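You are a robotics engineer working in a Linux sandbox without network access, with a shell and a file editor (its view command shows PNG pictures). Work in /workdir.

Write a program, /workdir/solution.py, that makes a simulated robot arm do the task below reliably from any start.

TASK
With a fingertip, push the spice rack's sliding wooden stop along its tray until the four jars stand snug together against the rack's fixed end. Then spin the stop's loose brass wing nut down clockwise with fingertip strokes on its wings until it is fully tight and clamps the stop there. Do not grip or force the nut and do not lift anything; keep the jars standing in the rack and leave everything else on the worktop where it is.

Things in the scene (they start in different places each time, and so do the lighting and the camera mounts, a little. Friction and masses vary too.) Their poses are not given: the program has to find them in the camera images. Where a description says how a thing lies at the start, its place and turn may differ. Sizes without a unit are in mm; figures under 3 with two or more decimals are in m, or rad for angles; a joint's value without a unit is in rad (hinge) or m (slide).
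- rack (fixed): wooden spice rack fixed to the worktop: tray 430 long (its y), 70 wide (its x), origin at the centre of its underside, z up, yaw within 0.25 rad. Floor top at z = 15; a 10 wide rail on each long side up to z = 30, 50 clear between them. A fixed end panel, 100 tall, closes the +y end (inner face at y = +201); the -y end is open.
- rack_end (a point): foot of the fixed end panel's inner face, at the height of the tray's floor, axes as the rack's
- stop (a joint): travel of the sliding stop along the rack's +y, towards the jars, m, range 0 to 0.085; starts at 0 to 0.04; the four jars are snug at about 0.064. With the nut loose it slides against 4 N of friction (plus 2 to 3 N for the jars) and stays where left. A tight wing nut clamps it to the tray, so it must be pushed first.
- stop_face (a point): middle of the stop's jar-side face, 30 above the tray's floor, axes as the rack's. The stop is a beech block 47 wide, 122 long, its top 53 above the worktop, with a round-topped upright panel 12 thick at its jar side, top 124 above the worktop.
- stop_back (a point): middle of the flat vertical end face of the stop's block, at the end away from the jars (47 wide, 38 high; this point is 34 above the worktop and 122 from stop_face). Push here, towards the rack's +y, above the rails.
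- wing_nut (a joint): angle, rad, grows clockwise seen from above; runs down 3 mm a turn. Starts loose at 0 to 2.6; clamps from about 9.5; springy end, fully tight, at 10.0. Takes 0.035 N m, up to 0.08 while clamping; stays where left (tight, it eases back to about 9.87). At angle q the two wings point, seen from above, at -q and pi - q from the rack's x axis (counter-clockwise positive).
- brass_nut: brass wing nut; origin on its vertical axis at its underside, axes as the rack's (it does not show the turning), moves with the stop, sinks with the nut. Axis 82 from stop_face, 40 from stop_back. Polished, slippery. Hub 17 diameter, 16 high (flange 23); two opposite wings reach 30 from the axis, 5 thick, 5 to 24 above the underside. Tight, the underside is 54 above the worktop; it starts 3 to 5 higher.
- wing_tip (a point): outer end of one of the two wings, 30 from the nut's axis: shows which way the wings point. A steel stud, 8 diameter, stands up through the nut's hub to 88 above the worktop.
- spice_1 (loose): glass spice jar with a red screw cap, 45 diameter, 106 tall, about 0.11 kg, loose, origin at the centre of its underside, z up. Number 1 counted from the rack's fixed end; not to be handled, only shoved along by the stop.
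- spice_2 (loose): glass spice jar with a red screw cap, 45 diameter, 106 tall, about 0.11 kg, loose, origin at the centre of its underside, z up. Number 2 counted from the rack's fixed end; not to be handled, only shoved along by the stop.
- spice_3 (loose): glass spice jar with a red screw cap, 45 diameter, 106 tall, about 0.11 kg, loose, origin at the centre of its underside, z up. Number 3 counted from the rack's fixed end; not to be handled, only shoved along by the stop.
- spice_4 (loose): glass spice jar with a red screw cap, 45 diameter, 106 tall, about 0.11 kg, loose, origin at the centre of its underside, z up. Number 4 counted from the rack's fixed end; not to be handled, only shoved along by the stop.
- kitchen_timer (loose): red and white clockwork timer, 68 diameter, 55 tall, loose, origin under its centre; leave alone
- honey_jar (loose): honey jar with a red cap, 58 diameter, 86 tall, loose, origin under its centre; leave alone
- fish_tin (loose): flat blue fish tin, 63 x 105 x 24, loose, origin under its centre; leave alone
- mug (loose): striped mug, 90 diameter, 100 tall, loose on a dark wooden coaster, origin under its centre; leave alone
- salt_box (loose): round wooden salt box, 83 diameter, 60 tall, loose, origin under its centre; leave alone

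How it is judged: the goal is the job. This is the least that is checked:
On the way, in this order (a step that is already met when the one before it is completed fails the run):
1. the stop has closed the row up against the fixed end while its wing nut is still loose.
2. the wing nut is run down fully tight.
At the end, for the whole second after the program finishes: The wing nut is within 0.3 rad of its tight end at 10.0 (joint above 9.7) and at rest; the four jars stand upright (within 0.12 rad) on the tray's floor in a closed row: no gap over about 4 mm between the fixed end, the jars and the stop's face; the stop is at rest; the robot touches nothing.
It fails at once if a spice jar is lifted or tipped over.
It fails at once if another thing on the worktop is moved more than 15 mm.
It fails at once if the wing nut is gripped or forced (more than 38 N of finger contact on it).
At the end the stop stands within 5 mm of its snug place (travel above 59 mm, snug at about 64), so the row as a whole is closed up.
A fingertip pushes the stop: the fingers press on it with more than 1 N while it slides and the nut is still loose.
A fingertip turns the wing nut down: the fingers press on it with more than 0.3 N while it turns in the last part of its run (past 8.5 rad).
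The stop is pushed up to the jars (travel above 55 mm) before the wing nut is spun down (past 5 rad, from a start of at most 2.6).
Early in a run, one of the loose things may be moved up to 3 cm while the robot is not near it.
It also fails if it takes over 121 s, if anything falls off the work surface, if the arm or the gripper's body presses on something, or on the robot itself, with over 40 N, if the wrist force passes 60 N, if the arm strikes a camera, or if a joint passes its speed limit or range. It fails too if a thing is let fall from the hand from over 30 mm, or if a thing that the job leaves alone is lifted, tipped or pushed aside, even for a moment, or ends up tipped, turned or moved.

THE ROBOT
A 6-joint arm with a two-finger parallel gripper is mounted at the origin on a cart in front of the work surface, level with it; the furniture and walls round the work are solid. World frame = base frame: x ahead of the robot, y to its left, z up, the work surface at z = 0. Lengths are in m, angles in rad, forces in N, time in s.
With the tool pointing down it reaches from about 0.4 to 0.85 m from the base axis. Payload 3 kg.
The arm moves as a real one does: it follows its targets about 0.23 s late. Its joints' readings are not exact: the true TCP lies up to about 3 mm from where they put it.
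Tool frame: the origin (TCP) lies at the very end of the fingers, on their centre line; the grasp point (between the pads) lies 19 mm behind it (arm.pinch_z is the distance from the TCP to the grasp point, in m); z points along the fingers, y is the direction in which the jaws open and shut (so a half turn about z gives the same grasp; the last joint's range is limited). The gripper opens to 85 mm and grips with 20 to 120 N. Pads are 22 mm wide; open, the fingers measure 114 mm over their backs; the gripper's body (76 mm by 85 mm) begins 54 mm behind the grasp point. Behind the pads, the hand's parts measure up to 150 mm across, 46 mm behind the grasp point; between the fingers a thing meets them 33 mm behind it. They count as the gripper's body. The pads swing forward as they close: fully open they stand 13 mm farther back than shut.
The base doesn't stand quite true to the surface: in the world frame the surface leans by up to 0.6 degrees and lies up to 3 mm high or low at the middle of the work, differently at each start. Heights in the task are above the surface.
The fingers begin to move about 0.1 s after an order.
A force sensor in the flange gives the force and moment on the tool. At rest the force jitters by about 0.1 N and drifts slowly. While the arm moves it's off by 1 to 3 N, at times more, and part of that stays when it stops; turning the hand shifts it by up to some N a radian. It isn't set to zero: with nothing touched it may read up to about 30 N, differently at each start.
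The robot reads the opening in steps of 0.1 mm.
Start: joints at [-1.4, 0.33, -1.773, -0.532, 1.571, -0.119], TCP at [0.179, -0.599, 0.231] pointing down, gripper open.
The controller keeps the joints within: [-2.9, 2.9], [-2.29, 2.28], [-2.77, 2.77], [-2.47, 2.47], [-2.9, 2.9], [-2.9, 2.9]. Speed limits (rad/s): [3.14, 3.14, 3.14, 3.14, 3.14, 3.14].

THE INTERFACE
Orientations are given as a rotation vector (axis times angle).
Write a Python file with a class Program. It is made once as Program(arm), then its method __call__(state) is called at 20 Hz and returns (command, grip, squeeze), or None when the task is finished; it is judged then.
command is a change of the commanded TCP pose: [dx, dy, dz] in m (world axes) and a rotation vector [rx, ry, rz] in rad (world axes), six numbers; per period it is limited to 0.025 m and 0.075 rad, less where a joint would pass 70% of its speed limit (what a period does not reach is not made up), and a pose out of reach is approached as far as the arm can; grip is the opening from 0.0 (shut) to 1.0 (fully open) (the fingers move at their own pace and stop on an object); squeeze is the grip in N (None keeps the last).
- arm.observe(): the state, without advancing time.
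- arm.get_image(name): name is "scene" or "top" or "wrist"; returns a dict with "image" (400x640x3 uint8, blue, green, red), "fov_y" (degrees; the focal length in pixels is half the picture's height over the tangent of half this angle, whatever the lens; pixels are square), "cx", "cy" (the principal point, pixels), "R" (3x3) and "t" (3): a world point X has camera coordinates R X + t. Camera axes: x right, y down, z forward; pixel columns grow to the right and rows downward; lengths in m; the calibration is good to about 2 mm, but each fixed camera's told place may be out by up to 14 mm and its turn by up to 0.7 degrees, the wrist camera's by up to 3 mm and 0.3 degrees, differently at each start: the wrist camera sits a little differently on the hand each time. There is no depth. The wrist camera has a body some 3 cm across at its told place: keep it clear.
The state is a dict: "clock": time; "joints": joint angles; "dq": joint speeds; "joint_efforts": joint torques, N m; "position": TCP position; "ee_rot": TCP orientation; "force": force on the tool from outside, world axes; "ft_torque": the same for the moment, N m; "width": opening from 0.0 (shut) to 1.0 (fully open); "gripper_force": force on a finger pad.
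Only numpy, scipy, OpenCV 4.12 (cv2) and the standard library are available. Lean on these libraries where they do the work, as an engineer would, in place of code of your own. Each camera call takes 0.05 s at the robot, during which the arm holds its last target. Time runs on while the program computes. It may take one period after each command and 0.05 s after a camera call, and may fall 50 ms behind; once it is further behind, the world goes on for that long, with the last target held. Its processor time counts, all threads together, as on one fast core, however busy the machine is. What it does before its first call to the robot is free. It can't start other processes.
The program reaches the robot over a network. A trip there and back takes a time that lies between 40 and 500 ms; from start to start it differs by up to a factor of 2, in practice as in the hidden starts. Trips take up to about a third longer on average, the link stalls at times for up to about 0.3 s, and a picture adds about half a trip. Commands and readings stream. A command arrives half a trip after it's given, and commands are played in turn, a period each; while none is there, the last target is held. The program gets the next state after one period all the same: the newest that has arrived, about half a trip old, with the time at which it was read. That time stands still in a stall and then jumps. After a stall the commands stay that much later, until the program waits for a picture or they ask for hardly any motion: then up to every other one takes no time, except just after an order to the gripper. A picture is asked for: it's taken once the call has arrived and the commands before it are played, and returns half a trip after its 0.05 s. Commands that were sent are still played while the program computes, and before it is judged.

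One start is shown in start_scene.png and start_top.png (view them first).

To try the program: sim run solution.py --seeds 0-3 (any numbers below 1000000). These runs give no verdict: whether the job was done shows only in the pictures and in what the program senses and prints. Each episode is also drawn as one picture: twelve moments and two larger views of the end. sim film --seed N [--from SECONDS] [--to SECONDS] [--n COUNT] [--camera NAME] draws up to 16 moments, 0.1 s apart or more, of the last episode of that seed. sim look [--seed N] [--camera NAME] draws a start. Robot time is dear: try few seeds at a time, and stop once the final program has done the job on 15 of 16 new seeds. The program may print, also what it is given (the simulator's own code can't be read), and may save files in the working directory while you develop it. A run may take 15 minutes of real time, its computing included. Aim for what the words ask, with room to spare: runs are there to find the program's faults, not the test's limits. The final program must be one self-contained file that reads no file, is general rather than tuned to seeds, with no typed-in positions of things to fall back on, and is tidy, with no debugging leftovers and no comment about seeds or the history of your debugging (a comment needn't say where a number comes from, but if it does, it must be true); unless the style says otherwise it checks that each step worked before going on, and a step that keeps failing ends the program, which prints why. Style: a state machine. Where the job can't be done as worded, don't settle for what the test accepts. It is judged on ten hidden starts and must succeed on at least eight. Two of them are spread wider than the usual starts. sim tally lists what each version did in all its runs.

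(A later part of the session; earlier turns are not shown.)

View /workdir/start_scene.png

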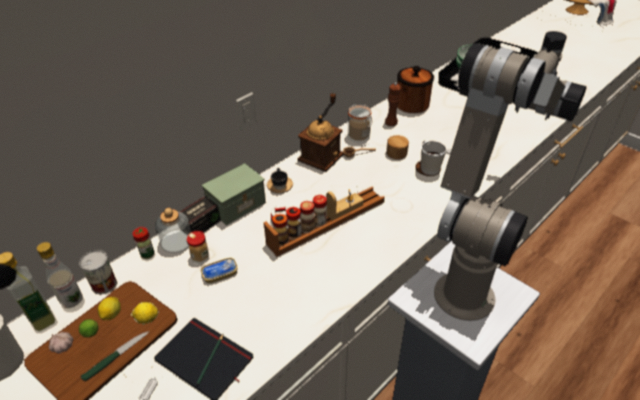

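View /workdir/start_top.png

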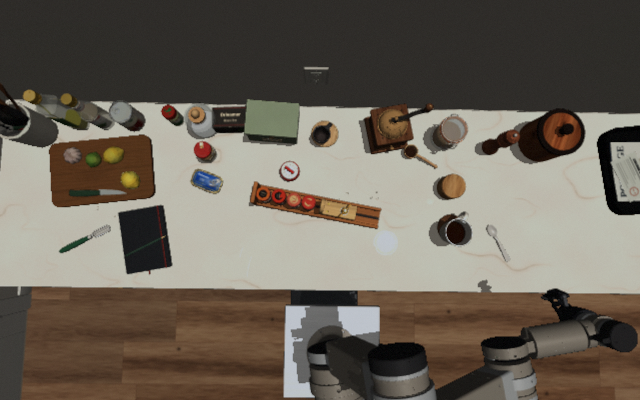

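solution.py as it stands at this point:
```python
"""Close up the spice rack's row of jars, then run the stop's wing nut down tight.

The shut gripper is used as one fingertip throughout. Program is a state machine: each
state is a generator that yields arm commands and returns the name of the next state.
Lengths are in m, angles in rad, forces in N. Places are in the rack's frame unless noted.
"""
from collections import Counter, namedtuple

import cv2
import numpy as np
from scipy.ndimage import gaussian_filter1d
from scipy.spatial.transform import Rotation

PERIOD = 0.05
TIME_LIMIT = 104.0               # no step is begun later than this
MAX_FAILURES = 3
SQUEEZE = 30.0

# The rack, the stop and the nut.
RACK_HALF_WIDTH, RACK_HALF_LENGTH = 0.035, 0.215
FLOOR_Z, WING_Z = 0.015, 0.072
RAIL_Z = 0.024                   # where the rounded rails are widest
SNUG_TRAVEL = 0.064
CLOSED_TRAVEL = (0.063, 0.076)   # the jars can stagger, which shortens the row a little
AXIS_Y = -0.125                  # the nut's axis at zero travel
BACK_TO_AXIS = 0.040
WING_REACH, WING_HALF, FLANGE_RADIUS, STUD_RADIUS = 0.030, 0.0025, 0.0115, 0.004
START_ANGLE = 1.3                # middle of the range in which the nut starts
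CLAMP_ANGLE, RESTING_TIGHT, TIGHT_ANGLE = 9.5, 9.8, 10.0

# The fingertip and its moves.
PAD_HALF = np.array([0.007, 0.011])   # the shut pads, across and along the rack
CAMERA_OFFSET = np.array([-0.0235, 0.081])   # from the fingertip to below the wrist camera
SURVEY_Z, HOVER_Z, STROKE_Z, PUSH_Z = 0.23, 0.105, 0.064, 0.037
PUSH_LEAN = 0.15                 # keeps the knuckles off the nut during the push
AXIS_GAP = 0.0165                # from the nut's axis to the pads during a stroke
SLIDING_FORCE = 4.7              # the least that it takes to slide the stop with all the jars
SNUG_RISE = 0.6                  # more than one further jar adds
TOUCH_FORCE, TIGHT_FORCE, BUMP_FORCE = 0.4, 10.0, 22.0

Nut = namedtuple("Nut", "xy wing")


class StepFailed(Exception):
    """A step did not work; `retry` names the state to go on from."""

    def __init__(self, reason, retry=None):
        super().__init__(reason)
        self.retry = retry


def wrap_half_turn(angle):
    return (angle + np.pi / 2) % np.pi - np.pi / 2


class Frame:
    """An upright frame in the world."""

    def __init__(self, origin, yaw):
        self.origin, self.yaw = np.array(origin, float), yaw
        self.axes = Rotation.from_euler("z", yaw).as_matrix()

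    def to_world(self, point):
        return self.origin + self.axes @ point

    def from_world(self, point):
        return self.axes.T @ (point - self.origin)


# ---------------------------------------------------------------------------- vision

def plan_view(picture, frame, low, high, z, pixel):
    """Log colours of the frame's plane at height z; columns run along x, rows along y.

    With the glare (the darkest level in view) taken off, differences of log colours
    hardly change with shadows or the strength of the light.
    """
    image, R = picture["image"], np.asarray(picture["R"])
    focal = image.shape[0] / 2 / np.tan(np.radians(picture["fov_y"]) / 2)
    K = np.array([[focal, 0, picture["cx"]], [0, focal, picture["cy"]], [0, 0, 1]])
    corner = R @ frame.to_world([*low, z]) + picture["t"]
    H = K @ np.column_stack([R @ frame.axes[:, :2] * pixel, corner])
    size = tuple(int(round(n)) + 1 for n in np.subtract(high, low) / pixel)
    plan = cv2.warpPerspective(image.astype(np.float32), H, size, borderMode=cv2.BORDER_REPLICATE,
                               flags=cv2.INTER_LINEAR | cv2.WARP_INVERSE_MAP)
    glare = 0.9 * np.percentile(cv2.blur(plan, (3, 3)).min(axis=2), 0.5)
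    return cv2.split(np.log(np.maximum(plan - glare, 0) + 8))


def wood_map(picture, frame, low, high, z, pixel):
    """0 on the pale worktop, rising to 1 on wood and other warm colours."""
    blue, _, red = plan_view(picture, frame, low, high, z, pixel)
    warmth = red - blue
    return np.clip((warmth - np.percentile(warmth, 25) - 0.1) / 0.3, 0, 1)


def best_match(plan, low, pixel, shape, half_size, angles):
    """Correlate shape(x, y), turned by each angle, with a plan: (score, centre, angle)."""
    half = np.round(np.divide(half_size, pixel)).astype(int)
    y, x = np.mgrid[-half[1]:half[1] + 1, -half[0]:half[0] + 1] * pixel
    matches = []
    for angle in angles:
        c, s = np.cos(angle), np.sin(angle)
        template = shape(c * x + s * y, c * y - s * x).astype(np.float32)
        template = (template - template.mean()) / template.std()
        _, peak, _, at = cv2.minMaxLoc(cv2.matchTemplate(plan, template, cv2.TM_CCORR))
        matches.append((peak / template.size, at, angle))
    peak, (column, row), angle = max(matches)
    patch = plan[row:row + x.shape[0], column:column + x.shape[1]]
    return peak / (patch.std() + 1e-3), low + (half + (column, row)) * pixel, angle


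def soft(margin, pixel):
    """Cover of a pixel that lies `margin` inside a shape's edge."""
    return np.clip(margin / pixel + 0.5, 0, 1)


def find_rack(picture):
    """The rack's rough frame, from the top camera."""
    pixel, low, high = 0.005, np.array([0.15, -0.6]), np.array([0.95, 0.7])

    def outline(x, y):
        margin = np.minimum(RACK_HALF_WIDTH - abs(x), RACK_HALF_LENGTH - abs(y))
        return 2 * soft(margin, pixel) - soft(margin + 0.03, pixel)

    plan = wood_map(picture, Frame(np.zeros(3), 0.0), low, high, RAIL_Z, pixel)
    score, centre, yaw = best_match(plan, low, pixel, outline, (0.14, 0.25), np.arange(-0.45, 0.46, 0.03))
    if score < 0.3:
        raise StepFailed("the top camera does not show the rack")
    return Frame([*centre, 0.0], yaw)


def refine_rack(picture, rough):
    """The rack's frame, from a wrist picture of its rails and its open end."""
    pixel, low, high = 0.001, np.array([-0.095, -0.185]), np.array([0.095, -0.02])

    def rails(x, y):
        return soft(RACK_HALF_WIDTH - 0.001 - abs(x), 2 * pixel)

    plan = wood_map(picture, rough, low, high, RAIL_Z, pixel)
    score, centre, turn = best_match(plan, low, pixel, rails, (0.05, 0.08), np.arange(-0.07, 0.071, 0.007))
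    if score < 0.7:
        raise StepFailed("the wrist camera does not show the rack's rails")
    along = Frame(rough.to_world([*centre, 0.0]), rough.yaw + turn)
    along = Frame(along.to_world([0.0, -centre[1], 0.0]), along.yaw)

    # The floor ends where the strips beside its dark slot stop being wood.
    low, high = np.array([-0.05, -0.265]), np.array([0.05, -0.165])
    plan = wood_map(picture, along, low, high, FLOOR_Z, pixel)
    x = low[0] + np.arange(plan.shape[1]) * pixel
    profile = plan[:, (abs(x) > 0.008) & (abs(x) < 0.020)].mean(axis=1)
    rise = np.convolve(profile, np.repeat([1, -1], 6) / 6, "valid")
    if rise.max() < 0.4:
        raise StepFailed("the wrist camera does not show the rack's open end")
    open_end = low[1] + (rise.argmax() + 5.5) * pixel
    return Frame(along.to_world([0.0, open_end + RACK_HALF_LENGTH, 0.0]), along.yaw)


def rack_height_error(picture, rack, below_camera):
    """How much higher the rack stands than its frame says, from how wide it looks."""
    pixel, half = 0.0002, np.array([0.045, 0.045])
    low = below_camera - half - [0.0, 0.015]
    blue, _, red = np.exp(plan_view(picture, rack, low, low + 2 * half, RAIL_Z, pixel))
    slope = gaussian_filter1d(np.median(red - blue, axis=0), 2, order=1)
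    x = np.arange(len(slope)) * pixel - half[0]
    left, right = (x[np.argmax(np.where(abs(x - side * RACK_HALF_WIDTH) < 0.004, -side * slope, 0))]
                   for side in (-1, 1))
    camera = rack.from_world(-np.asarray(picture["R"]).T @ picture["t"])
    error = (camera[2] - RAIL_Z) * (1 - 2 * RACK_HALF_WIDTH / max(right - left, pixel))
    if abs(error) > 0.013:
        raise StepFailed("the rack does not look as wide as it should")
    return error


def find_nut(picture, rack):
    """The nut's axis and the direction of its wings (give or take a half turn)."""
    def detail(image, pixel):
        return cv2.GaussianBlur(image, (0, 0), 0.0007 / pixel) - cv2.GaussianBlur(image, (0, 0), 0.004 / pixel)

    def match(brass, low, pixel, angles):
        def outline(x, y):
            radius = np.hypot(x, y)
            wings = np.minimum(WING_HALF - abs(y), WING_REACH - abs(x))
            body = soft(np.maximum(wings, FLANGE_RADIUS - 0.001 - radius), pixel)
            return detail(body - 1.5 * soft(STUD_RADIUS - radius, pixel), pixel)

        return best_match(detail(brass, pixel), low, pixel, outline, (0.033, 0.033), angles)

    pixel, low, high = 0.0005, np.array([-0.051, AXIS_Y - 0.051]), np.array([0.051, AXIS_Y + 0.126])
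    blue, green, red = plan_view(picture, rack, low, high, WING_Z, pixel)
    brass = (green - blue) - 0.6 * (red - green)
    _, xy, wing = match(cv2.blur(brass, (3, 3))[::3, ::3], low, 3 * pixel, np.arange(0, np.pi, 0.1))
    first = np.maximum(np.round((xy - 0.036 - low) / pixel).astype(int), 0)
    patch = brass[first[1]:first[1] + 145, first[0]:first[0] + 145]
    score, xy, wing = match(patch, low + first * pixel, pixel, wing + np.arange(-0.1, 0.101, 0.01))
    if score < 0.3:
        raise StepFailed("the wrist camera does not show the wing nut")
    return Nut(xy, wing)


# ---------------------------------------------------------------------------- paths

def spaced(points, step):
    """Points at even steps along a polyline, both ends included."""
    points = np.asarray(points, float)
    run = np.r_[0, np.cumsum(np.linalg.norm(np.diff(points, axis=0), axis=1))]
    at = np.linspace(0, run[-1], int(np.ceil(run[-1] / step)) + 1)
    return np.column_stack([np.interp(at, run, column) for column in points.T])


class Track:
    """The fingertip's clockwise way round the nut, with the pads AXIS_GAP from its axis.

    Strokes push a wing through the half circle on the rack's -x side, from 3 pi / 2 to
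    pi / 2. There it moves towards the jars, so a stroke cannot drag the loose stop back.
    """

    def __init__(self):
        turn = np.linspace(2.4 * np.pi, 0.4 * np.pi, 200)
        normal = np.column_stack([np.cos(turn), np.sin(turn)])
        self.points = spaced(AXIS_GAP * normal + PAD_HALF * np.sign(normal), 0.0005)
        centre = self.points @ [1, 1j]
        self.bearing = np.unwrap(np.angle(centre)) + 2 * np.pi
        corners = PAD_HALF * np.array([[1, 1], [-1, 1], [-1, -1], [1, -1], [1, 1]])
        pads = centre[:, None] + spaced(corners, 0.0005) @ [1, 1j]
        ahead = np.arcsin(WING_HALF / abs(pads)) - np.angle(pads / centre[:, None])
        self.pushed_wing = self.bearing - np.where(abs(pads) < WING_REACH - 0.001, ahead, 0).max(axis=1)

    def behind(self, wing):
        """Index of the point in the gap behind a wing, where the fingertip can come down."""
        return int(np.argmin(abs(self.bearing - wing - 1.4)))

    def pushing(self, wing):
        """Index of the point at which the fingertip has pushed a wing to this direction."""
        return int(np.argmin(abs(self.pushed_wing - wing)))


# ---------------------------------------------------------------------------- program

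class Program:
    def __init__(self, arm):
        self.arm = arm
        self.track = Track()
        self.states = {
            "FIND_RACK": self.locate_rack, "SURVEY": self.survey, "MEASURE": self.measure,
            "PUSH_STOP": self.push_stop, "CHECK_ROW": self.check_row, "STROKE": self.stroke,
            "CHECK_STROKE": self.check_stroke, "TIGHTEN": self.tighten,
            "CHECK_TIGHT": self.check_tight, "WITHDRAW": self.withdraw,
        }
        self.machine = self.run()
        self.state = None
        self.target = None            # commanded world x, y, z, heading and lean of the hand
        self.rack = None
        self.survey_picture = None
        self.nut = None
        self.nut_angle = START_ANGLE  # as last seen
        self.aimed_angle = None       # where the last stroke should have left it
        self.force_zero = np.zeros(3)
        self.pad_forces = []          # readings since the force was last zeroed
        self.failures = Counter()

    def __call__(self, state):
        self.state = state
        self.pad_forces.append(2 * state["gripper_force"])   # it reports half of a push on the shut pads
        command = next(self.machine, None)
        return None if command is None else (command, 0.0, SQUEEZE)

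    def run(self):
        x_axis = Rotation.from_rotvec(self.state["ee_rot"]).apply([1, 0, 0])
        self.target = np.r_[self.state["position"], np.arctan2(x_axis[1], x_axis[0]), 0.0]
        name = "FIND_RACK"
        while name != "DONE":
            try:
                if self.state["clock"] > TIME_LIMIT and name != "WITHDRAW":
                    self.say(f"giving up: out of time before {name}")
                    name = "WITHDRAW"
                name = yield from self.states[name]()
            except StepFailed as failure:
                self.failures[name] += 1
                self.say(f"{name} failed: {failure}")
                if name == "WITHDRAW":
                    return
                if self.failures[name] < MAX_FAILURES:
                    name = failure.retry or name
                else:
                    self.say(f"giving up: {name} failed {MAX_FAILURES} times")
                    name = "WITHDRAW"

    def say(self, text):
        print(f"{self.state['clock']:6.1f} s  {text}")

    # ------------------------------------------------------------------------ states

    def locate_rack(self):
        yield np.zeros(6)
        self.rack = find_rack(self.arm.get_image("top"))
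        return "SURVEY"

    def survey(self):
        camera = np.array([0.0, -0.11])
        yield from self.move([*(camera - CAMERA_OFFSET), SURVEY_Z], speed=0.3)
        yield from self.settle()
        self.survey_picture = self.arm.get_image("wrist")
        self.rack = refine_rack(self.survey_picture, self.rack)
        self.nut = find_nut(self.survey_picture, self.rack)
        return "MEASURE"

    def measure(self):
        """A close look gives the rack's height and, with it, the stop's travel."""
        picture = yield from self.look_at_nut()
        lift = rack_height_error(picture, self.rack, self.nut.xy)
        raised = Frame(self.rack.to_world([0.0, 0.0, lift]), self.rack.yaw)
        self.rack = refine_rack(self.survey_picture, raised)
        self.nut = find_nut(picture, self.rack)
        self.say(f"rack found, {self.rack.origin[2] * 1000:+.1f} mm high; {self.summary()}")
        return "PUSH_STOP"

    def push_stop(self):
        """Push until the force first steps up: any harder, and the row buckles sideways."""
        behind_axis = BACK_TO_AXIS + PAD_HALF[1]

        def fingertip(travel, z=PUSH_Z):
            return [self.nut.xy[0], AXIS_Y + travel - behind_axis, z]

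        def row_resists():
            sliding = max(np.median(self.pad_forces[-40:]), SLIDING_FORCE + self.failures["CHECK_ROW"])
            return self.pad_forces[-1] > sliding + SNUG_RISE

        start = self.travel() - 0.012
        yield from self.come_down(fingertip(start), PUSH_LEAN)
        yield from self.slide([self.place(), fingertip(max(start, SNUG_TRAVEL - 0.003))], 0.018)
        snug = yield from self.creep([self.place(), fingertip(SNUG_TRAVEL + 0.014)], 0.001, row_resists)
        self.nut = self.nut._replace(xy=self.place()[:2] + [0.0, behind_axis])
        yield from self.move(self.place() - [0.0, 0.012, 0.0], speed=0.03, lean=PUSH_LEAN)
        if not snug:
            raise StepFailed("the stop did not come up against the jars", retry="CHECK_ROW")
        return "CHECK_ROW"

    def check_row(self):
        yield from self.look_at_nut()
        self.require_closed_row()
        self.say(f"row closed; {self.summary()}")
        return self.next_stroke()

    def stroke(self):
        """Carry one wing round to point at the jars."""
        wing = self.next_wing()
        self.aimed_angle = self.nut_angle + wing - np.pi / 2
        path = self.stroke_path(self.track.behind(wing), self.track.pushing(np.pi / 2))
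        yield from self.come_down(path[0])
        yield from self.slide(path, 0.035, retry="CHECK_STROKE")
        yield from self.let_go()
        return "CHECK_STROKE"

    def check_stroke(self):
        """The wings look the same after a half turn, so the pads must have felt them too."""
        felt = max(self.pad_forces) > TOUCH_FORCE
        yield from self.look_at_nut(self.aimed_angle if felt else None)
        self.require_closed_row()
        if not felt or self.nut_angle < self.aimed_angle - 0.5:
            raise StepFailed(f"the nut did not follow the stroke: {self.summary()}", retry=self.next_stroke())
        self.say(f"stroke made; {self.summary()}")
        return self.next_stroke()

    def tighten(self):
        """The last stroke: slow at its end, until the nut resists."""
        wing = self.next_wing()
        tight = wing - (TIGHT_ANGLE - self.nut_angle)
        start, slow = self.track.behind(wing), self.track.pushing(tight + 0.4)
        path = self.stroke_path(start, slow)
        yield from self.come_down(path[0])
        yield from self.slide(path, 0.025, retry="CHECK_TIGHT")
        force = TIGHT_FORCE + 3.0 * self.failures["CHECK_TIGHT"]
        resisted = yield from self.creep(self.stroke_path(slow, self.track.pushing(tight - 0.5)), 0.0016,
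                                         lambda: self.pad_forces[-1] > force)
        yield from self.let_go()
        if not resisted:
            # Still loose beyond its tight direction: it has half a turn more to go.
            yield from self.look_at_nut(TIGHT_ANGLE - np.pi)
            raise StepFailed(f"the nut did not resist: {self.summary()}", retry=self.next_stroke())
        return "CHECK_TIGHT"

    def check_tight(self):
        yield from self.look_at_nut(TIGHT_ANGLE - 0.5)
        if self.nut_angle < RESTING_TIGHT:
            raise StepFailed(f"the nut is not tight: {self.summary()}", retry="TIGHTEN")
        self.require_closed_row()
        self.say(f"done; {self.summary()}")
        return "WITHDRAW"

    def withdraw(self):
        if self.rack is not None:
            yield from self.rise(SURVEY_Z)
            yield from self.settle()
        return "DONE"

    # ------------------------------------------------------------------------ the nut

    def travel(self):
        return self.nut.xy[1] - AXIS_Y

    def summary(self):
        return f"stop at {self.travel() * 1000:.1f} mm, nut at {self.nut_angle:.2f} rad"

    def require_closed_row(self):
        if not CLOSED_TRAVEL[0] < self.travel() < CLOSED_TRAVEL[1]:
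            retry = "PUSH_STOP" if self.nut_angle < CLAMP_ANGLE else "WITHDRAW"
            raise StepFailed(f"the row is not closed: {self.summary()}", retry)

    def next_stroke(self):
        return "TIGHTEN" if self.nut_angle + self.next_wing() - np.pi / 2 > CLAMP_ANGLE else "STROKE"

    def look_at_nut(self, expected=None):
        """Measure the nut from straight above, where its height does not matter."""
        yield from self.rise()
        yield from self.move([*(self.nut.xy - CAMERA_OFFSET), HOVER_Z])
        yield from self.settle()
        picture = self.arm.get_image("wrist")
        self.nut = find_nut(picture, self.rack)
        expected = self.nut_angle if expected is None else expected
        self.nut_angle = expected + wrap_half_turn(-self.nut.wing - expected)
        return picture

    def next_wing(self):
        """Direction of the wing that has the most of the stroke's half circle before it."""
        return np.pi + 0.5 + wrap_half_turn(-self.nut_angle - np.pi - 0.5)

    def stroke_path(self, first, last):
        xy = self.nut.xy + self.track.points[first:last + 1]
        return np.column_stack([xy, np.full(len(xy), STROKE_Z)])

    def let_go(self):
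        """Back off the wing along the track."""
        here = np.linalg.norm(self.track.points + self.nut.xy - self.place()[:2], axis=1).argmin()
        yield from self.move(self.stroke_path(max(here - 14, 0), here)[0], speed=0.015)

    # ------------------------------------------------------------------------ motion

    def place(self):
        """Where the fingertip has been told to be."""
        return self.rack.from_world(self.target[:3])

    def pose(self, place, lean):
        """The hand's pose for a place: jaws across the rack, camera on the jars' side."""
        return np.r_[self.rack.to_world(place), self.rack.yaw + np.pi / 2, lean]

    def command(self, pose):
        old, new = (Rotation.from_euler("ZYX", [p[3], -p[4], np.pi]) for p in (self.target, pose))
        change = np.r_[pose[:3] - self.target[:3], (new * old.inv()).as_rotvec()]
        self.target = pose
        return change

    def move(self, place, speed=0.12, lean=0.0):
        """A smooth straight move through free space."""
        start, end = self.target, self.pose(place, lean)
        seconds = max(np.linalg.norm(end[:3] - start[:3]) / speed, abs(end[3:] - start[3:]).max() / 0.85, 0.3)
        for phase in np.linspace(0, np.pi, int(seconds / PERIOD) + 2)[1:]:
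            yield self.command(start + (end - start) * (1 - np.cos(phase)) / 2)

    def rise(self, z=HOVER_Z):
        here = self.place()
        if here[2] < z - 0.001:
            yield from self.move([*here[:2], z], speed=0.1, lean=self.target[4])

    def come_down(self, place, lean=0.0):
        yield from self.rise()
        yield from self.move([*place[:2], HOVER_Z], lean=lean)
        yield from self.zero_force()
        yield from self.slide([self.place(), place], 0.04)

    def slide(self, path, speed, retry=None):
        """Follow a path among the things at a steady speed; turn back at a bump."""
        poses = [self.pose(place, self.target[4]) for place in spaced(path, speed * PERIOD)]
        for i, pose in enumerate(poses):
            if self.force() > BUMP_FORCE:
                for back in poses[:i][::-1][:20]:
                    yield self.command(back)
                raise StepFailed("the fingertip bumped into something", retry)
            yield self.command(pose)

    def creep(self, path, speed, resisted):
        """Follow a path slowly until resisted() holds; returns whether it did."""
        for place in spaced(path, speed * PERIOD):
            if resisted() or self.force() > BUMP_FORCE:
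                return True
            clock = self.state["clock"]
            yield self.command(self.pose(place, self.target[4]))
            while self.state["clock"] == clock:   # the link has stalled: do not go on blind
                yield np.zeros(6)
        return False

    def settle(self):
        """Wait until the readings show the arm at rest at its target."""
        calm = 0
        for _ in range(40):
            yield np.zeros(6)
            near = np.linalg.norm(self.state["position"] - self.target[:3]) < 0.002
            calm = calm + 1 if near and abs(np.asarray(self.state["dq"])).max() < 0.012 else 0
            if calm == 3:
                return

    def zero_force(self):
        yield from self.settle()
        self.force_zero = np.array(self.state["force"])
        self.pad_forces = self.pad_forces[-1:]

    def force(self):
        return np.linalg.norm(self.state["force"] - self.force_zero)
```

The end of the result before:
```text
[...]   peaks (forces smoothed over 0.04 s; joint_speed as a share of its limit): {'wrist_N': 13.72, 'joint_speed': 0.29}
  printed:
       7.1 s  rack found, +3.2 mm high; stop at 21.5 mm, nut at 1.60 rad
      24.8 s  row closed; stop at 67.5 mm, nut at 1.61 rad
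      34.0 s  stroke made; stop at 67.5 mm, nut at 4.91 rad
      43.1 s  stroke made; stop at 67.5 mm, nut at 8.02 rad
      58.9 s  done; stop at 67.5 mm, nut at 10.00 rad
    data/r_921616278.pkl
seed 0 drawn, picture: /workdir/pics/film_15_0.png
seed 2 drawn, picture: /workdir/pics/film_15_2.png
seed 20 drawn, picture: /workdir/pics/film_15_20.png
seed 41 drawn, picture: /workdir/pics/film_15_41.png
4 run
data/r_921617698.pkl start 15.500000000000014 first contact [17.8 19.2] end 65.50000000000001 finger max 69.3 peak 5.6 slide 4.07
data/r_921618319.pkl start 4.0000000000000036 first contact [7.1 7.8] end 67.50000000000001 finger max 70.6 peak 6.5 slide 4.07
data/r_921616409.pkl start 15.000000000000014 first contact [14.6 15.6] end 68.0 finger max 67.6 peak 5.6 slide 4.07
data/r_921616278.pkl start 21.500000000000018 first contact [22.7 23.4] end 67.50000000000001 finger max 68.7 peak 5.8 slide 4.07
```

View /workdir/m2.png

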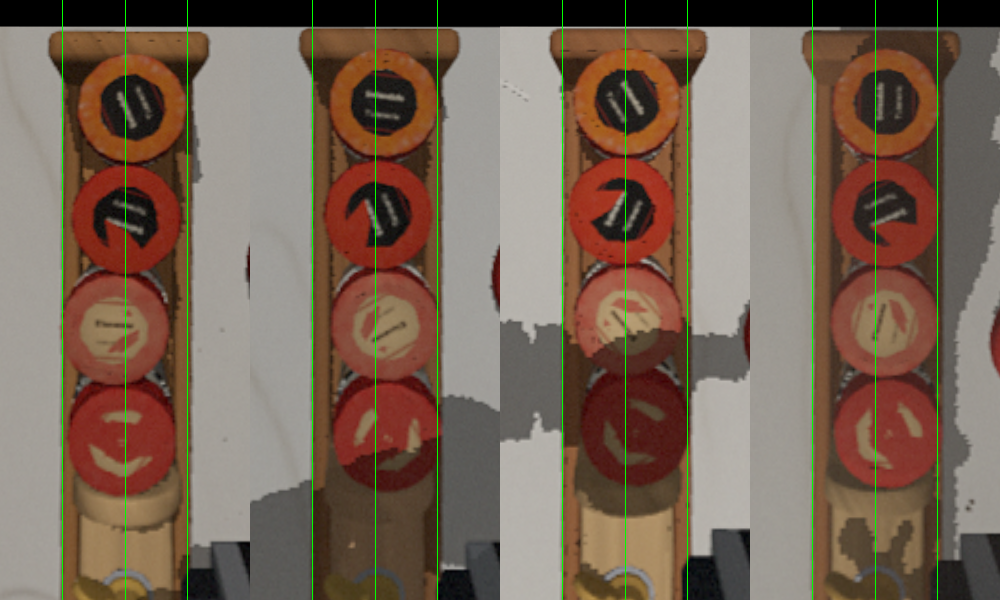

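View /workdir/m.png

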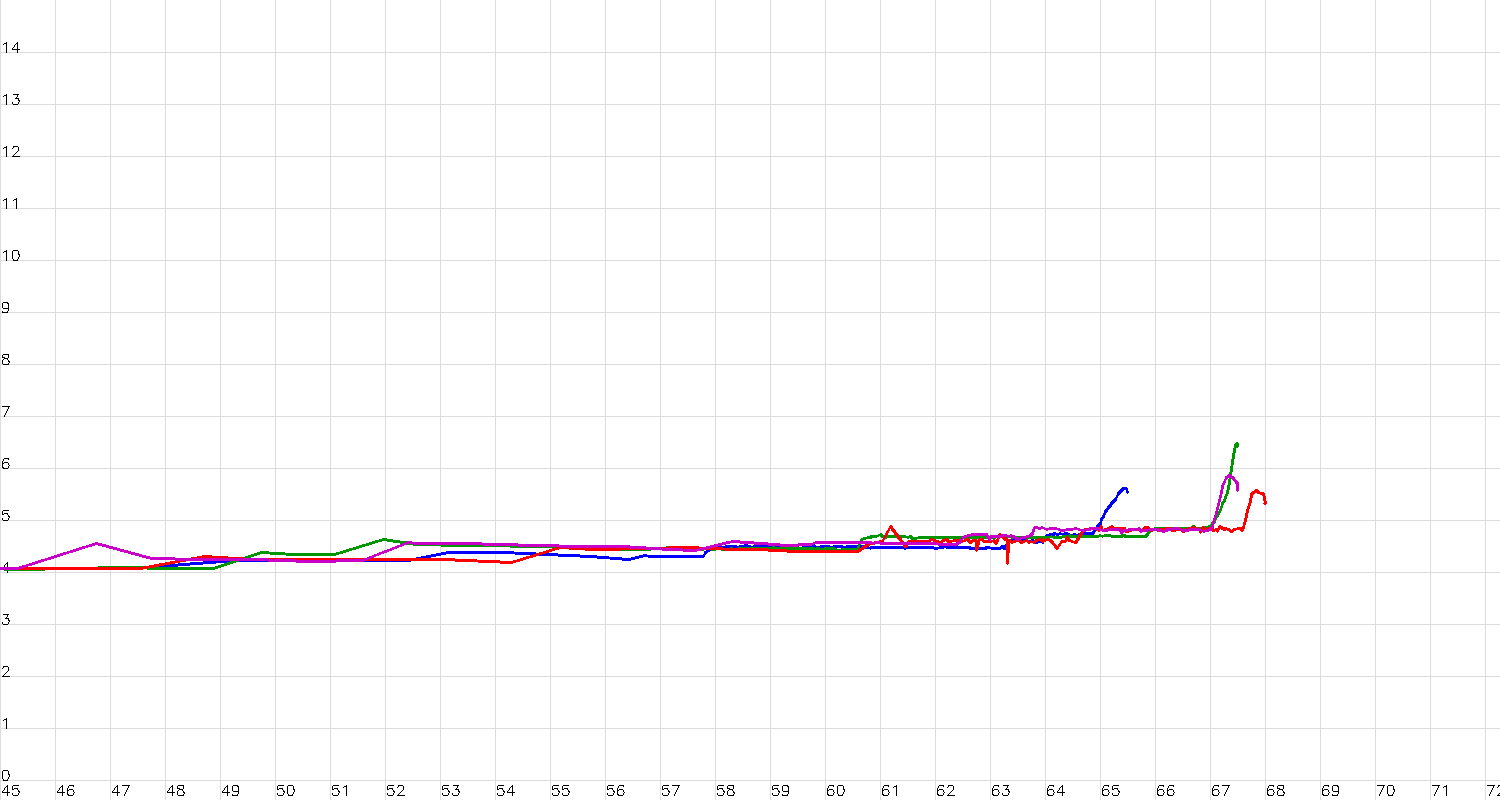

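```bash
cd /workdir; python3 - <<'E'
s=open('solution.py').read()
def rep(a,b):
    global s
    assert s.count(a)==1,(a,s.count(a)); s=s.replace(a,b)
rep('# the jars can stagger, which shortens the row a little','# travel, as seen, that counts as a closed row')
rep('# the least that it takes to slide the stop with all the jars','# about what it takes to slide the stop and all the jars')
rep('''        snug = yield from self.creep([self.place(), fingertip(SNUG_TRAVEL + 0.014)]''','''        yield from self.settle()
        snug = yield from self.creep([self.place(), fingertip(SNUG_TRAVEL + 0.014)]''')
rep('self.look_at_nut(TIGHT_ANGLE - 0.5)','self.look_at_nut(TIGHT_ANGLE - 1.2)   # it may fall short, but hardly beyond')
rep('''    def withdraw(self):
        if self.rack is not None:
            yield from self.rise(SURVEY_Z)
''','''    def withdraw(self):
        """Park high above the rack, with the row of jars in the wrist camera's view."""
        if self.rack is not None:
            yield from self.rise(SURVEY_Z)
            yield from self.move([*([0.0, 0.15] - CAMERA_OFFSET), SURVEY_Z])
''')
rep('"FIND_RACK": self.locate_rack','"LOCATE_RACK": self.locate_rack')
rep('name = "FIND_RACK"','name = "LOCATE_RACK"')
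rep('''                if name == "WITHDRAW":
                    return
''','')
rep('''        """Measure the nut from straight above, where its height does not matter."""
''','''        """Measure the nut from straight above, where its height does not matter.

        The picture leaves half turns open: the angle nearest the expected one is taken.
        """
''')
rep('TIME_LIMIT = 104.0 ','TIME_LIMIT = 100.0 ')
open('solution.py','w').write(s)
E
cat solution.py
```

```text
"""Close up the spice rack's row of jars, then run the stop's wing nut down tight.

The shut gripper is used as one fingertip throughout. Program is a state machine: each
state is a generator that yields arm commands and returns the name of the next state.
Lengths are in m, angles in rad, forces in N. Places are in the rack's frame unless noted.
"""
from collections import Counter, namedtuple

import cv2
import numpy as np
from scipy.ndimage import gaussian_filter1d
from scipy.spatial.transform import Rotation

PERIOD = 0.05
TIME_LIMIT = 100.0               # no step is begun later than this
MAX_FAILURES = 3
SQUEEZE = 30.0

# The rack, the stop and the nut.
RACK_HALF_WIDTH, RACK_HALF_LENGTH = 0.035, 0.215
FLOOR_Z, WING_Z = 0.015, 0.072
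RAIL_Z = 0.024                   # where the rounded rails are widest
SNUG_TRAVEL = 0.064
CLOSED_TRAVEL = (0.063, 0.076)   # travel, as seen, that counts as a closed row
AXIS_Y = -0.125                  # the nut's axis at zero travel
BACK_TO_AXIS = 0.040
WING_REACH, WING_HALF, FLANGE_RADIUS, STUD_RADIUS = 0.030, 0.0025, 0.0115, 0.004
START_ANGLE = 1.3                # middle of the range in which the nut starts
CLAMP_ANGLE, RESTING_TIGHT, TIGHT_ANGLE = 9.5, 9.8, 10.0

# The fingertip and its moves.
PAD_HALF = np.array([0.007, 0.011])   # the shut pads, across and along the rack
CAMERA_OFFSET = np.array([-0.0235, 0.081])   # from the fingertip to below the wrist camera
SURVEY_Z, HOVER_Z, STROKE_Z, PUSH_Z = 0.23, 0.105, 0.064, 0.037
PUSH_LEAN = 0.15                 # keeps the knuckles off the nut during the push
AXIS_GAP = 0.0165                # from the nut's axis to the pads during a stroke
SLIDING_FORCE = 4.7              # about what it takes to slide the stop and all the jars
SNUG_RISE = 0.6                  # more than one further jar adds
TOUCH_FORCE, TIGHT_FORCE, BUMP_FORCE = 0.4, 10.0, 22.0

Nut = namedtuple("Nut", "xy wing")


class StepFailed(Exception):
    """A step did not work; `retry` names the state to go on from."""

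    def __init__(self, reason, retry=None):
        super().__init__(reason)
        self.retry = retry


def wrap_half_turn(angle):
    return (angle + np.pi / 2) % np.pi - np.pi / 2


class Frame:
    """An upright frame in the world."""

    def __init__(self, origin, yaw):
        self.origin, self.yaw = np.array(origin, float), yaw
        self.axes = Rotation.from_euler("z", yaw).as_matrix()

    def to_world(self, point):
        return self.origin + self.axes @ point

    def from_world(self, point):
        return self.axes.T @ (point - self.origin)


# ---------------------------------------------------------------------------- vision

def plan_view(picture, frame, low, high, z, pixel):
    """Log colours of the frame's plane at height z; columns run along x, rows along y.

    With the glare (the darkest level in view) taken off, differences of log colours
    hardly change with shadows or the strength of the light.
    """
    image, R = picture["image"], np.asarray(picture["R"])
    focal = image.shape[0] / 2 / np.tan(np.radians(picture["fov_y"]) / 2)
    K = np.array([[focal, 0, picture["cx"]], [0, focal, picture["cy"]], [0, 0, 1]])
    corner = R @ frame.to_world([*low, z]) + picture["t"]
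    H = K @ np.column_stack([R @ frame.axes[:, :2] * pixel, corner])
    size = tuple(int(round(n)) + 1 for n in np.subtract(high, low) / pixel)
    plan = cv2.warpPerspective(image.astype(np.float32), H, size, borderMode=cv2.BORDER_REPLICATE,
                               flags=cv2.INTER_LINEAR | cv2.WARP_INVERSE_MAP)
    glare = 0.9 * np.percentile(cv2.blur(plan, (3, 3)).min(axis=2), 0.5)
    return cv2.split(np.log(np.maximum(plan - glare, 0) + 8))


def wood_map(picture, frame, low, high, z, pixel):
    """0 on the pale worktop, rising to 1 on wood and other warm colours."""
    blue, _, red = plan_view(picture, frame, low, high, z, pixel)
    warmth = red - blue
    return np.clip((warmth - np.percentile(warmth, 25) - 0.1) / 0.3, 0, 1)


def best_match(plan, low, pixel, shape, half_size, angles):
    """Correlate shape(x, y), turned by each angle, with a plan: (score, centre, angle)."""
    half = np.round(np.divide(half_size, pixel)).astype(int)
    y, x = np.mgrid[-half[1]:half[1] + 1, -half[0]:half[0] + 1] * pixel
    matches = []
    for angle in angles:
        c, s = np.cos(angle), np.sin(angle)
        template = shape(c * x + s * y, c * y - s * x).astype(np.float32)
        template = (template - template.mean()) / template.std()
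        _, peak, _, at = cv2.minMaxLoc(cv2.matchTemplate(plan, template, cv2.TM_CCORR))
        matches.append((peak / template.size, at, angle))
    peak, (column, row), angle = max(matches)
    patch = plan[row:row + x.shape[0], column:column + x.shape[1]]
    return peak / (patch.std() + 1e-3), low + (half + (column, row)) * pixel, angle


def soft(margin, pixel):
    """Cover of a pixel that lies `margin` inside a shape's edge."""
    return np.clip(margin / pixel + 0.5, 0, 1)


def find_rack(picture):
    """The rack's rough frame, from the top camera."""
    pixel, low, high = 0.005, np.array([0.15, -0.6]), np.array([0.95, 0.7])

    def outline(x, y):
        margin = np.minimum(RACK_HALF_WIDTH - abs(x), RACK_HALF_LENGTH - abs(y))
        return 2 * soft(margin, pixel) - soft(margin + 0.03, pixel)

    plan = wood_map(picture, Frame(np.zeros(3), 0.0), low, high, RAIL_Z, pixel)
    score, centre, yaw = best_match(plan, low, pixel, outline, (0.14, 0.25), np.arange(-0.45, 0.46, 0.03))
    if score < 0.3:
        raise StepFailed("the top camera does not show the rack")
    return Frame([*centre, 0.0], yaw)


def refine_rack(picture, rough):
    """The rack's frame, from a wrist picture of its rails and its open end."""
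    pixel, low, high = 0.001, np.array([-0.095, -0.185]), np.array([0.095, -0.02])

    def rails(x, y):
        return soft(RACK_HALF_WIDTH - 0.001 - abs(x), 2 * pixel)

    plan = wood_map(picture, rough, low, high, RAIL_Z, pixel)
    score, centre, turn = best_match(plan, low, pixel, rails, (0.05, 0.08), np.arange(-0.07, 0.071, 0.007))
    if score < 0.7:
        raise StepFailed("the wrist camera does not show the rack's rails")
    along = Frame(rough.to_world([*centre, 0.0]), rough.yaw + turn)
    along = Frame(along.to_world([0.0, -centre[1], 0.0]), along.yaw)

    # The floor ends where the strips beside its dark slot stop being wood.
    low, high = np.array([-0.05, -0.265]), np.array([0.05, -0.165])
    plan = wood_map(picture, along, low, high, FLOOR_Z, pixel)
    x = low[0] + np.arange(plan.shape[1]) * pixel
    profile = plan[:, (abs(x) > 0.008) & (abs(x) < 0.020)].mean(axis=1)
    rise = np.convolve(profile, np.repeat([1, -1], 6) / 6, "valid")
    if rise.max() < 0.4:
        raise StepFailed("the wrist camera does not show the rack's open end")
    open_end = low[1] + (rise.argmax() + 5.5) * pixel
    return Frame(along.to_world([0.0, open_end + RACK_HALF_LENGTH, 0.0]), along.yaw)


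def rack_height_error(picture, rack, below_camera):
    """How much higher the rack stands than its frame says, from how wide it looks."""
    pixel, half = 0.0002, np.array([0.045, 0.045])
    low = below_camera - half - [0.0, 0.015]
    blue, _, red = np.exp(plan_view(picture, rack, low, low + 2 * half, RAIL_Z, pixel))
    slope = gaussian_filter1d(np.median(red - blue, axis=0), 2, order=1)
    x = np.arange(len(slope)) * pixel - half[0]
    left, right = (x[np.argmax(np.where(abs(x - side * RACK_HALF_WIDTH) < 0.004, -side * slope, 0))]
                   for side in (-1, 1))
    camera = rack.from_world(-np.asarray(picture["R"]).T @ picture["t"])
    error = (camera[2] - RAIL_Z) * (1 - 2 * RACK_HALF_WIDTH / max(right - left, pixel))
    if abs(error) > 0.013:
        raise StepFailed("the rack does not look as wide as it should")
    return error


def find_nut(picture, rack):
    """The nut's axis and the direction of its wings (give or take a half turn)."""
    def detail(image, pixel):
        return cv2.GaussianBlur(image, (0, 0), 0.0007 / pixel) - cv2.GaussianBlur(image, (0, 0), 0.004 / pixel)

    def match(brass, low, pixel, angles):
        def outline(x, y):
            radius = np.hypot(x, y)
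            wings = np.minimum(WING_HALF - abs(y), WING_REACH - abs(x))
            body = soft(np.maximum(wings, FLANGE_RADIUS - 0.001 - radius), pixel)
            return detail(body - 1.5 * soft(STUD_RADIUS - radius, pixel), pixel)

        return best_match(detail(brass, pixel), low, pixel, outline, (0.033, 0.033), angles)

    pixel, low, high = 0.0005, np.array([-0.051, AXIS_Y - 0.051]), np.array([0.051, AXIS_Y + 0.126])
    blue, green, red = plan_view(picture, rack, low, high, WING_Z, pixel)
    brass = (green - blue) - 0.6 * (red - green)
    _, xy, wing = match(cv2.blur(brass, (3, 3))[::3, ::3], low, 3 * pixel, np.arange(0, np.pi, 0.1))
    first = np.maximum(np.round((xy - 0.036 - low) / pixel).astype(int), 0)
    patch = brass[first[1]:first[1] + 145, first[0]:first[0] + 145]
    score, xy, wing = match(patch, low + first * pixel, pixel, wing + np.arange(-0.1, 0.101, 0.01))
    if score < 0.3:
        raise StepFailed("the wrist camera does not show the wing nut")
    return Nut(xy, wing)


# ---------------------------------------------------------------------------- paths

def spaced(points, step):
    """Points at even steps along a polyline, both ends included."""
    points = np.asarray(points, float)
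    run = np.r_[0, np.cumsum(np.linalg.norm(np.diff(points, axis=0), axis=1))]
    at = np.linspace(0, run[-1], int(np.ceil(run[-1] / step)) + 1)
    return np.column_stack([np.interp(at, run, column) for column in points.T])


class Track:
    """The fingertip's clockwise way round the nut, with the pads AXIS_GAP from its axis.

    Strokes push a wing through the half circle on the rack's -x side, from 3 pi / 2 to
    pi / 2. There it moves towards the jars, so a stroke cannot drag the loose stop back.
    """

    def __init__(self):
        turn = np.linspace(2.4 * np.pi, 0.4 * np.pi, 200)
        normal = np.column_stack([np.cos(turn), np.sin(turn)])
        self.points = spaced(AXIS_GAP * normal + PAD_HALF * np.sign(normal), 0.0005)
        centre = self.points @ [1, 1j]
        self.bearing = np.unwrap(np.angle(centre)) + 2 * np.pi
        corners = PAD_HALF * np.array([[1, 1], [-1, 1], [-1, -1], [1, -1], [1, 1]])
        pads = centre[:, None] + spaced(corners, 0.0005) @ [1, 1j]
        ahead = np.arcsin(WING_HALF / abs(pads)) - np.angle(pads / centre[:, None])
        self.pushed_wing = self.bearing - np.where(abs(pads) < WING_REACH - 0.001, ahead, 0).max(axis=1)

    def behind(self, wing):
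        """Index of the point in the gap behind a wing, where the fingertip can come down."""
        return int(np.argmin(abs(self.bearing - wing - 1.4)))

    def pushing(self, wing):
        """Index of the point at which the fingertip has pushed a wing to this direction."""
        return int(np.argmin(abs(self.pushed_wing - wing)))


# ---------------------------------------------------------------------------- program

class Program:
    def __init__(self, arm):
        self.arm = arm
        self.track = Track()
        self.states = {
            "LOCATE_RACK": self.locate_rack, "SURVEY": self.survey, "MEASURE": self.measure,
            "PUSH_STOP": self.push_stop, "CHECK_ROW": self.check_row, "STROKE": self.stroke,
            "CHECK_STROKE": self.check_stroke, "TIGHTEN": self.tighten,
            "CHECK_TIGHT": self.check_tight, "WITHDRAW": self.withdraw,
        }
        self.machine = self.run()
        self.state = None
        self.target = None            # commanded world x, y, z, heading and lean of the hand
        self.rack = None
        self.survey_picture = None
        self.nut = None
        self.nut_angle = START_ANGLE  # as last seen
        self.aimed_angle = None       # where the last stroke should have left it
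        self.force_zero = np.zeros(3)
        self.pad_forces = []          # readings since the force was last zeroed
        self.failures = Counter()

    def __call__(self, state):
        self.state = state
        self.pad_forces.append(2 * state["gripper_force"])   # it reports half of a push on the shut pads
        command = next(self.machine, None)
        return None if command is None else (command, 0.0, SQUEEZE)

    def run(self):
        x_axis = Rotation.from_rotvec(self.state["ee_rot"]).apply([1, 0, 0])
        self.target = np.r_[self.state["position"], np.arctan2(x_axis[1], x_axis[0]), 0.0]
        name = "LOCATE_RACK"
        while name != "DONE":
            try:
                if self.state["clock"] > TIME_LIMIT and name != "WITHDRAW":
                    self.say(f"giving up: out of time before {name}")
                    name = "WITHDRAW"
                name = yield from self.states[name]()
            except StepFailed as failure:
                self.failures[name] += 1
                self.say(f"{name} failed: {failure}")
                if self.failures[name] < MAX_FAILURES:
                    name = failure.retry or name
                else:
                    self.say(f"giving up: {name} failed {MAX_FAILURES} times")
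                    name = "WITHDRAW"

    def say(self, text):
        print(f"{self.state['clock']:6.1f} s  {text}")

    # ------------------------------------------------------------------------ states

    def locate_rack(self):
        yield np.zeros(6)
        self.rack = find_rack(self.arm.get_image("top"))
        return "SURVEY"

    def survey(self):
        camera = np.array([0.0, -0.11])
        yield from self.move([*(camera - CAMERA_OFFSET), SURVEY_Z], speed=0.3)
        yield from self.settle()
        self.survey_picture = self.arm.get_image("wrist")
        self.rack = refine_rack(self.survey_picture, self.rack)
        self.nut = find_nut(self.survey_picture, self.rack)
        return "MEASURE"

    def measure(self):
        """A close look gives the rack's height and, with it, the stop's travel."""
        picture = yield from self.look_at_nut()
        lift = rack_height_error(picture, self.rack, self.nut.xy)
        raised = Frame(self.rack.to_world([0.0, 0.0, lift]), self.rack.yaw)
        self.rack = refine_rack(self.survey_picture, raised)
        self.nut = find_nut(picture, self.rack)
        self.say(f"rack found, {self.rack.origin[2] * 1000:+.1f} mm high; {self.summary()}")
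        return "PUSH_STOP"

    def push_stop(self):
        """Push until the force first steps up: any harder, and the row buckles sideways."""
        behind_axis = BACK_TO_AXIS + PAD_HALF[1]

        def fingertip(travel, z=PUSH_Z):
            return [self.nut.xy[0], AXIS_Y + travel - behind_axis, z]

        def row_resists():
            sliding = max(np.median(self.pad_forces[-40:]), SLIDING_FORCE + self.failures["CHECK_ROW"])
            return self.pad_forces[-1] > sliding + SNUG_RISE

        start = self.travel() - 0.012
        yield from self.come_down(fingertip(start), PUSH_LEAN)
        yield from self.slide([self.place(), fingertip(max(start, SNUG_TRAVEL - 0.003))], 0.018)
        yield from self.settle()
        snug = yield from self.creep([self.place(), fingertip(SNUG_TRAVEL + 0.014)], 0.001, row_resists)
        self.nut = self.nut._replace(xy=self.place()[:2] + [0.0, behind_axis])
        yield from self.move(self.place() - [0.0, 0.012, 0.0], speed=0.03, lean=PUSH_LEAN)
        if not snug:
            raise StepFailed("the stop did not come up against the jars", retry="CHECK_ROW")
        return "CHECK_ROW"

    def check_row(self):
        yield from self.look_at_nut()
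        self.require_closed_row()
        self.say(f"row closed; {self.summary()}")
        return self.next_stroke()

    def stroke(self):
        """Carry one wing round to point at the jars."""
        wing = self.next_wing()
        self.aimed_angle = self.nut_angle + wing - np.pi / 2
        path = self.stroke_path(self.track.behind(wing), self.track.pushing(np.pi / 2))
        yield from self.come_down(path[0])
        yield from self.slide(path, 0.035, retry="CHECK_STROKE")
        yield from self.let_go()
        return "CHECK_STROKE"

    def check_stroke(self):
        """The wings look the same after a half turn, so the pads must have felt them too."""
        felt = max(self.pad_forces) > TOUCH_FORCE
        yield from self.look_at_nut(self.aimed_angle if felt else None)
        self.require_closed_row()
        if not felt or self.nut_angle < self.aimed_angle - 0.5:
            raise StepFailed(f"the nut did not follow the stroke: {self.summary()}", retry=self.next_stroke())
        self.say(f"stroke made; {self.summary()}")
        return self.next_stroke()

    def tighten(self):
        """The last stroke: slow at its end, until the nut resists."""
        wing = self.next_wing()
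        tight = wing - (TIGHT_ANGLE - self.nut_angle)
        start, slow = self.track.behind(wing), self.track.pushing(tight + 0.4)
        path = self.stroke_path(start, slow)
        yield from self.come_down(path[0])
        yield from self.slide(path, 0.025, retry="CHECK_TIGHT")
        force = TIGHT_FORCE + 3.0 * self.failures["CHECK_TIGHT"]
        resisted = yield from self.creep(self.stroke_path(slow, self.track.pushing(tight - 0.5)), 0.0016,
                                         lambda: self.pad_forces[-1] > force)
        yield from self.let_go()
        if not resisted:
            # Still loose beyond its tight direction: it has half a turn more to go.
            yield from self.look_at_nut(TIGHT_ANGLE - np.pi)
            raise StepFailed(f"the nut did not resist: {self.summary()}", retry=self.next_stroke())
        return "CHECK_TIGHT"

    def check_tight(self):
        yield from self.look_at_nut(TIGHT_ANGLE - 1.2)   # it may fall short, but hardly beyond
        if self.nut_angle < RESTING_TIGHT:
            raise StepFailed(f"the nut is not tight: {self.summary()}", retry="TIGHTEN")
        self.require_closed_row()
        self.say(f"done; {self.summary()}")
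        return "WITHDRAW"

    def withdraw(self):
        """Park high above the rack, with the row of jars in the wrist camera's view."""
        if self.rack is not None:
            yield from self.rise(SURVEY_Z)
            yield from self.move([*([0.0, 0.15] - CAMERA_OFFSET), SURVEY_Z])
            yield from self.settle()
        return "DONE"

    # ------------------------------------------------------------------------ the nut

    def travel(self):
        return self.nut.xy[1] - AXIS_Y

    def summary(self):
        return f"stop at {self.travel() * 1000:.1f} mm, nut at {self.nut_angle:.2f} rad"

    def require_closed_row(self):
        if not CLOSED_TRAVEL[0] < self.travel() < CLOSED_TRAVEL[1]:
            retry = "PUSH_STOP" if self.nut_angle < CLAMP_ANGLE else "WITHDRAW"
            raise StepFailed(f"the row is not closed: {self.summary()}", retry)

    def next_stroke(self):
        return "TIGHTEN" if self.nut_angle + self.next_wing() - np.pi / 2 > CLAMP_ANGLE else "STROKE"

    def look_at_nut(self, expected=None):
        """Measure the nut from straight above, where its height does not matter.

        The picture leaves half turns open: the angle nearest the expected one is taken.
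        """
        yield from self.rise()
        yield from self.move([*(self.nut.xy - CAMERA_OFFSET), HOVER_Z])
        yield from self.settle()
        picture = self.arm.get_image("wrist")
        self.nut = find_nut(picture, self.rack)
        expected = self.nut_angle if expected is None else expected
        self.nut_angle = expected + wrap_half_turn(-self.nut.wing - expected)
        return picture

    def next_wing(self):
        """Direction of the wing that has the most of the stroke's half circle before it."""
        return np.pi + 0.5 + wrap_half_turn(-self.nut_angle - np.pi - 0.5)

    def stroke_path(self, first, last):
        xy = self.nut.xy + self.track.points[first:last + 1]
        return np.column_stack([xy, np.full(len(xy), STROKE_Z)])

    def let_go(self):
        """Back off the wing along the track."""
        here = np.linalg.norm(self.track.points + self.nut.xy - self.place()[:2], axis=1).argmin()
        yield from self.move(self.stroke_path(max(here - 14, 0), here)[0], speed=0.015)

    # ------------------------------------------------------------------------ motion

    def place(self):
        """Where the fingertip has been told to be."""
        return self.rack.from_world(self.target[:3])

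    def pose(self, place, lean):
        """The hand's pose for a place: jaws across the rack, camera on the jars' side."""
        return np.r_[self.rack.to_world(place), self.rack.yaw + np.pi / 2, lean]

    def command(self, pose):
        old, new = (Rotation.from_euler("ZYX", [p[3], -p[4], np.pi]) for p in (self.target, pose))
        change = np.r_[pose[:3] - self.target[:3], (new * old.inv()).as_rotvec()]
        self.target = pose
        return change

    def move(self, place, speed=0.12, lean=0.0):
        """A smooth straight move through free space."""
        start, end = self.target, self.pose(place, lean)
        seconds = max(np.linalg.norm(end[:3] - start[:3]) / speed, abs(end[3:] - start[3:]).max() / 0.85, 0.3)
        for phase in np.linspace(0, np.pi, int(seconds / PERIOD) + 2)[1:]:
            yield self.command(start + (end - start) * (1 - np.cos(phase)) / 2)

    def rise(self, z=HOVER_Z):
        here = self.place()
        if here[2] < z - 0.001:
            yield from self.move([*here[:2], z], speed=0.1, lean=self.target[4])

    def come_down(self, place, lean=0.0):
        yield from self.rise()
        yield from self.move([*place[:2], HOVER_Z], lean=lean)
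        yield from self.zero_force()
        yield from self.slide([self.place(), place], 0.04)

    def slide(self, path, speed, retry=None):
        """Follow a path among the things at a steady speed; turn back at a bump."""
        poses = [self.pose(place, self.target[4]) for place in spaced(path, speed * PERIOD)]
        for i, pose in enumerate(poses):
            if self.force() > BUMP_FORCE:
                for back in poses[:i][::-1][:20]:
                    yield self.command(back)
                raise StepFailed("the fingertip bumped into something", retry)
            yield self.command(pose)

    def creep(self, path, speed, resisted):
        """Follow a path slowly until resisted() holds; returns whether it did."""
        for place in spaced(path, speed * PERIOD):
            if resisted() or self.force() > BUMP_FORCE:
                return True
            clock = self.state["clock"]
            yield self.command(self.pose(place, self.target[4]))
            while self.state["clock"] == clock:   # the link has stalled: do not go on blind
                yield np.zeros(6)
        return False

    def settle(self):
        """Wait until the readings show the arm at rest at its target."""
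        calm = 0
        for _ in range(40):
            yield np.zeros(6)
            near = np.linalg.norm(self.state["position"] - self.target[:3]) < 0.002
            calm = calm + 1 if near and abs(np.asarray(self.state["dq"])).max() < 0.012 else 0
            if calm == 3:
                return

    def zero_force(self):
        yield from self.settle()
        self.force_zero = np.array(self.state["force"])
        self.pad_forces = self.pad_forces[-1:]

    def force(self):
        return np.linalg.norm(self.state["force"] - self.force_zero)
```

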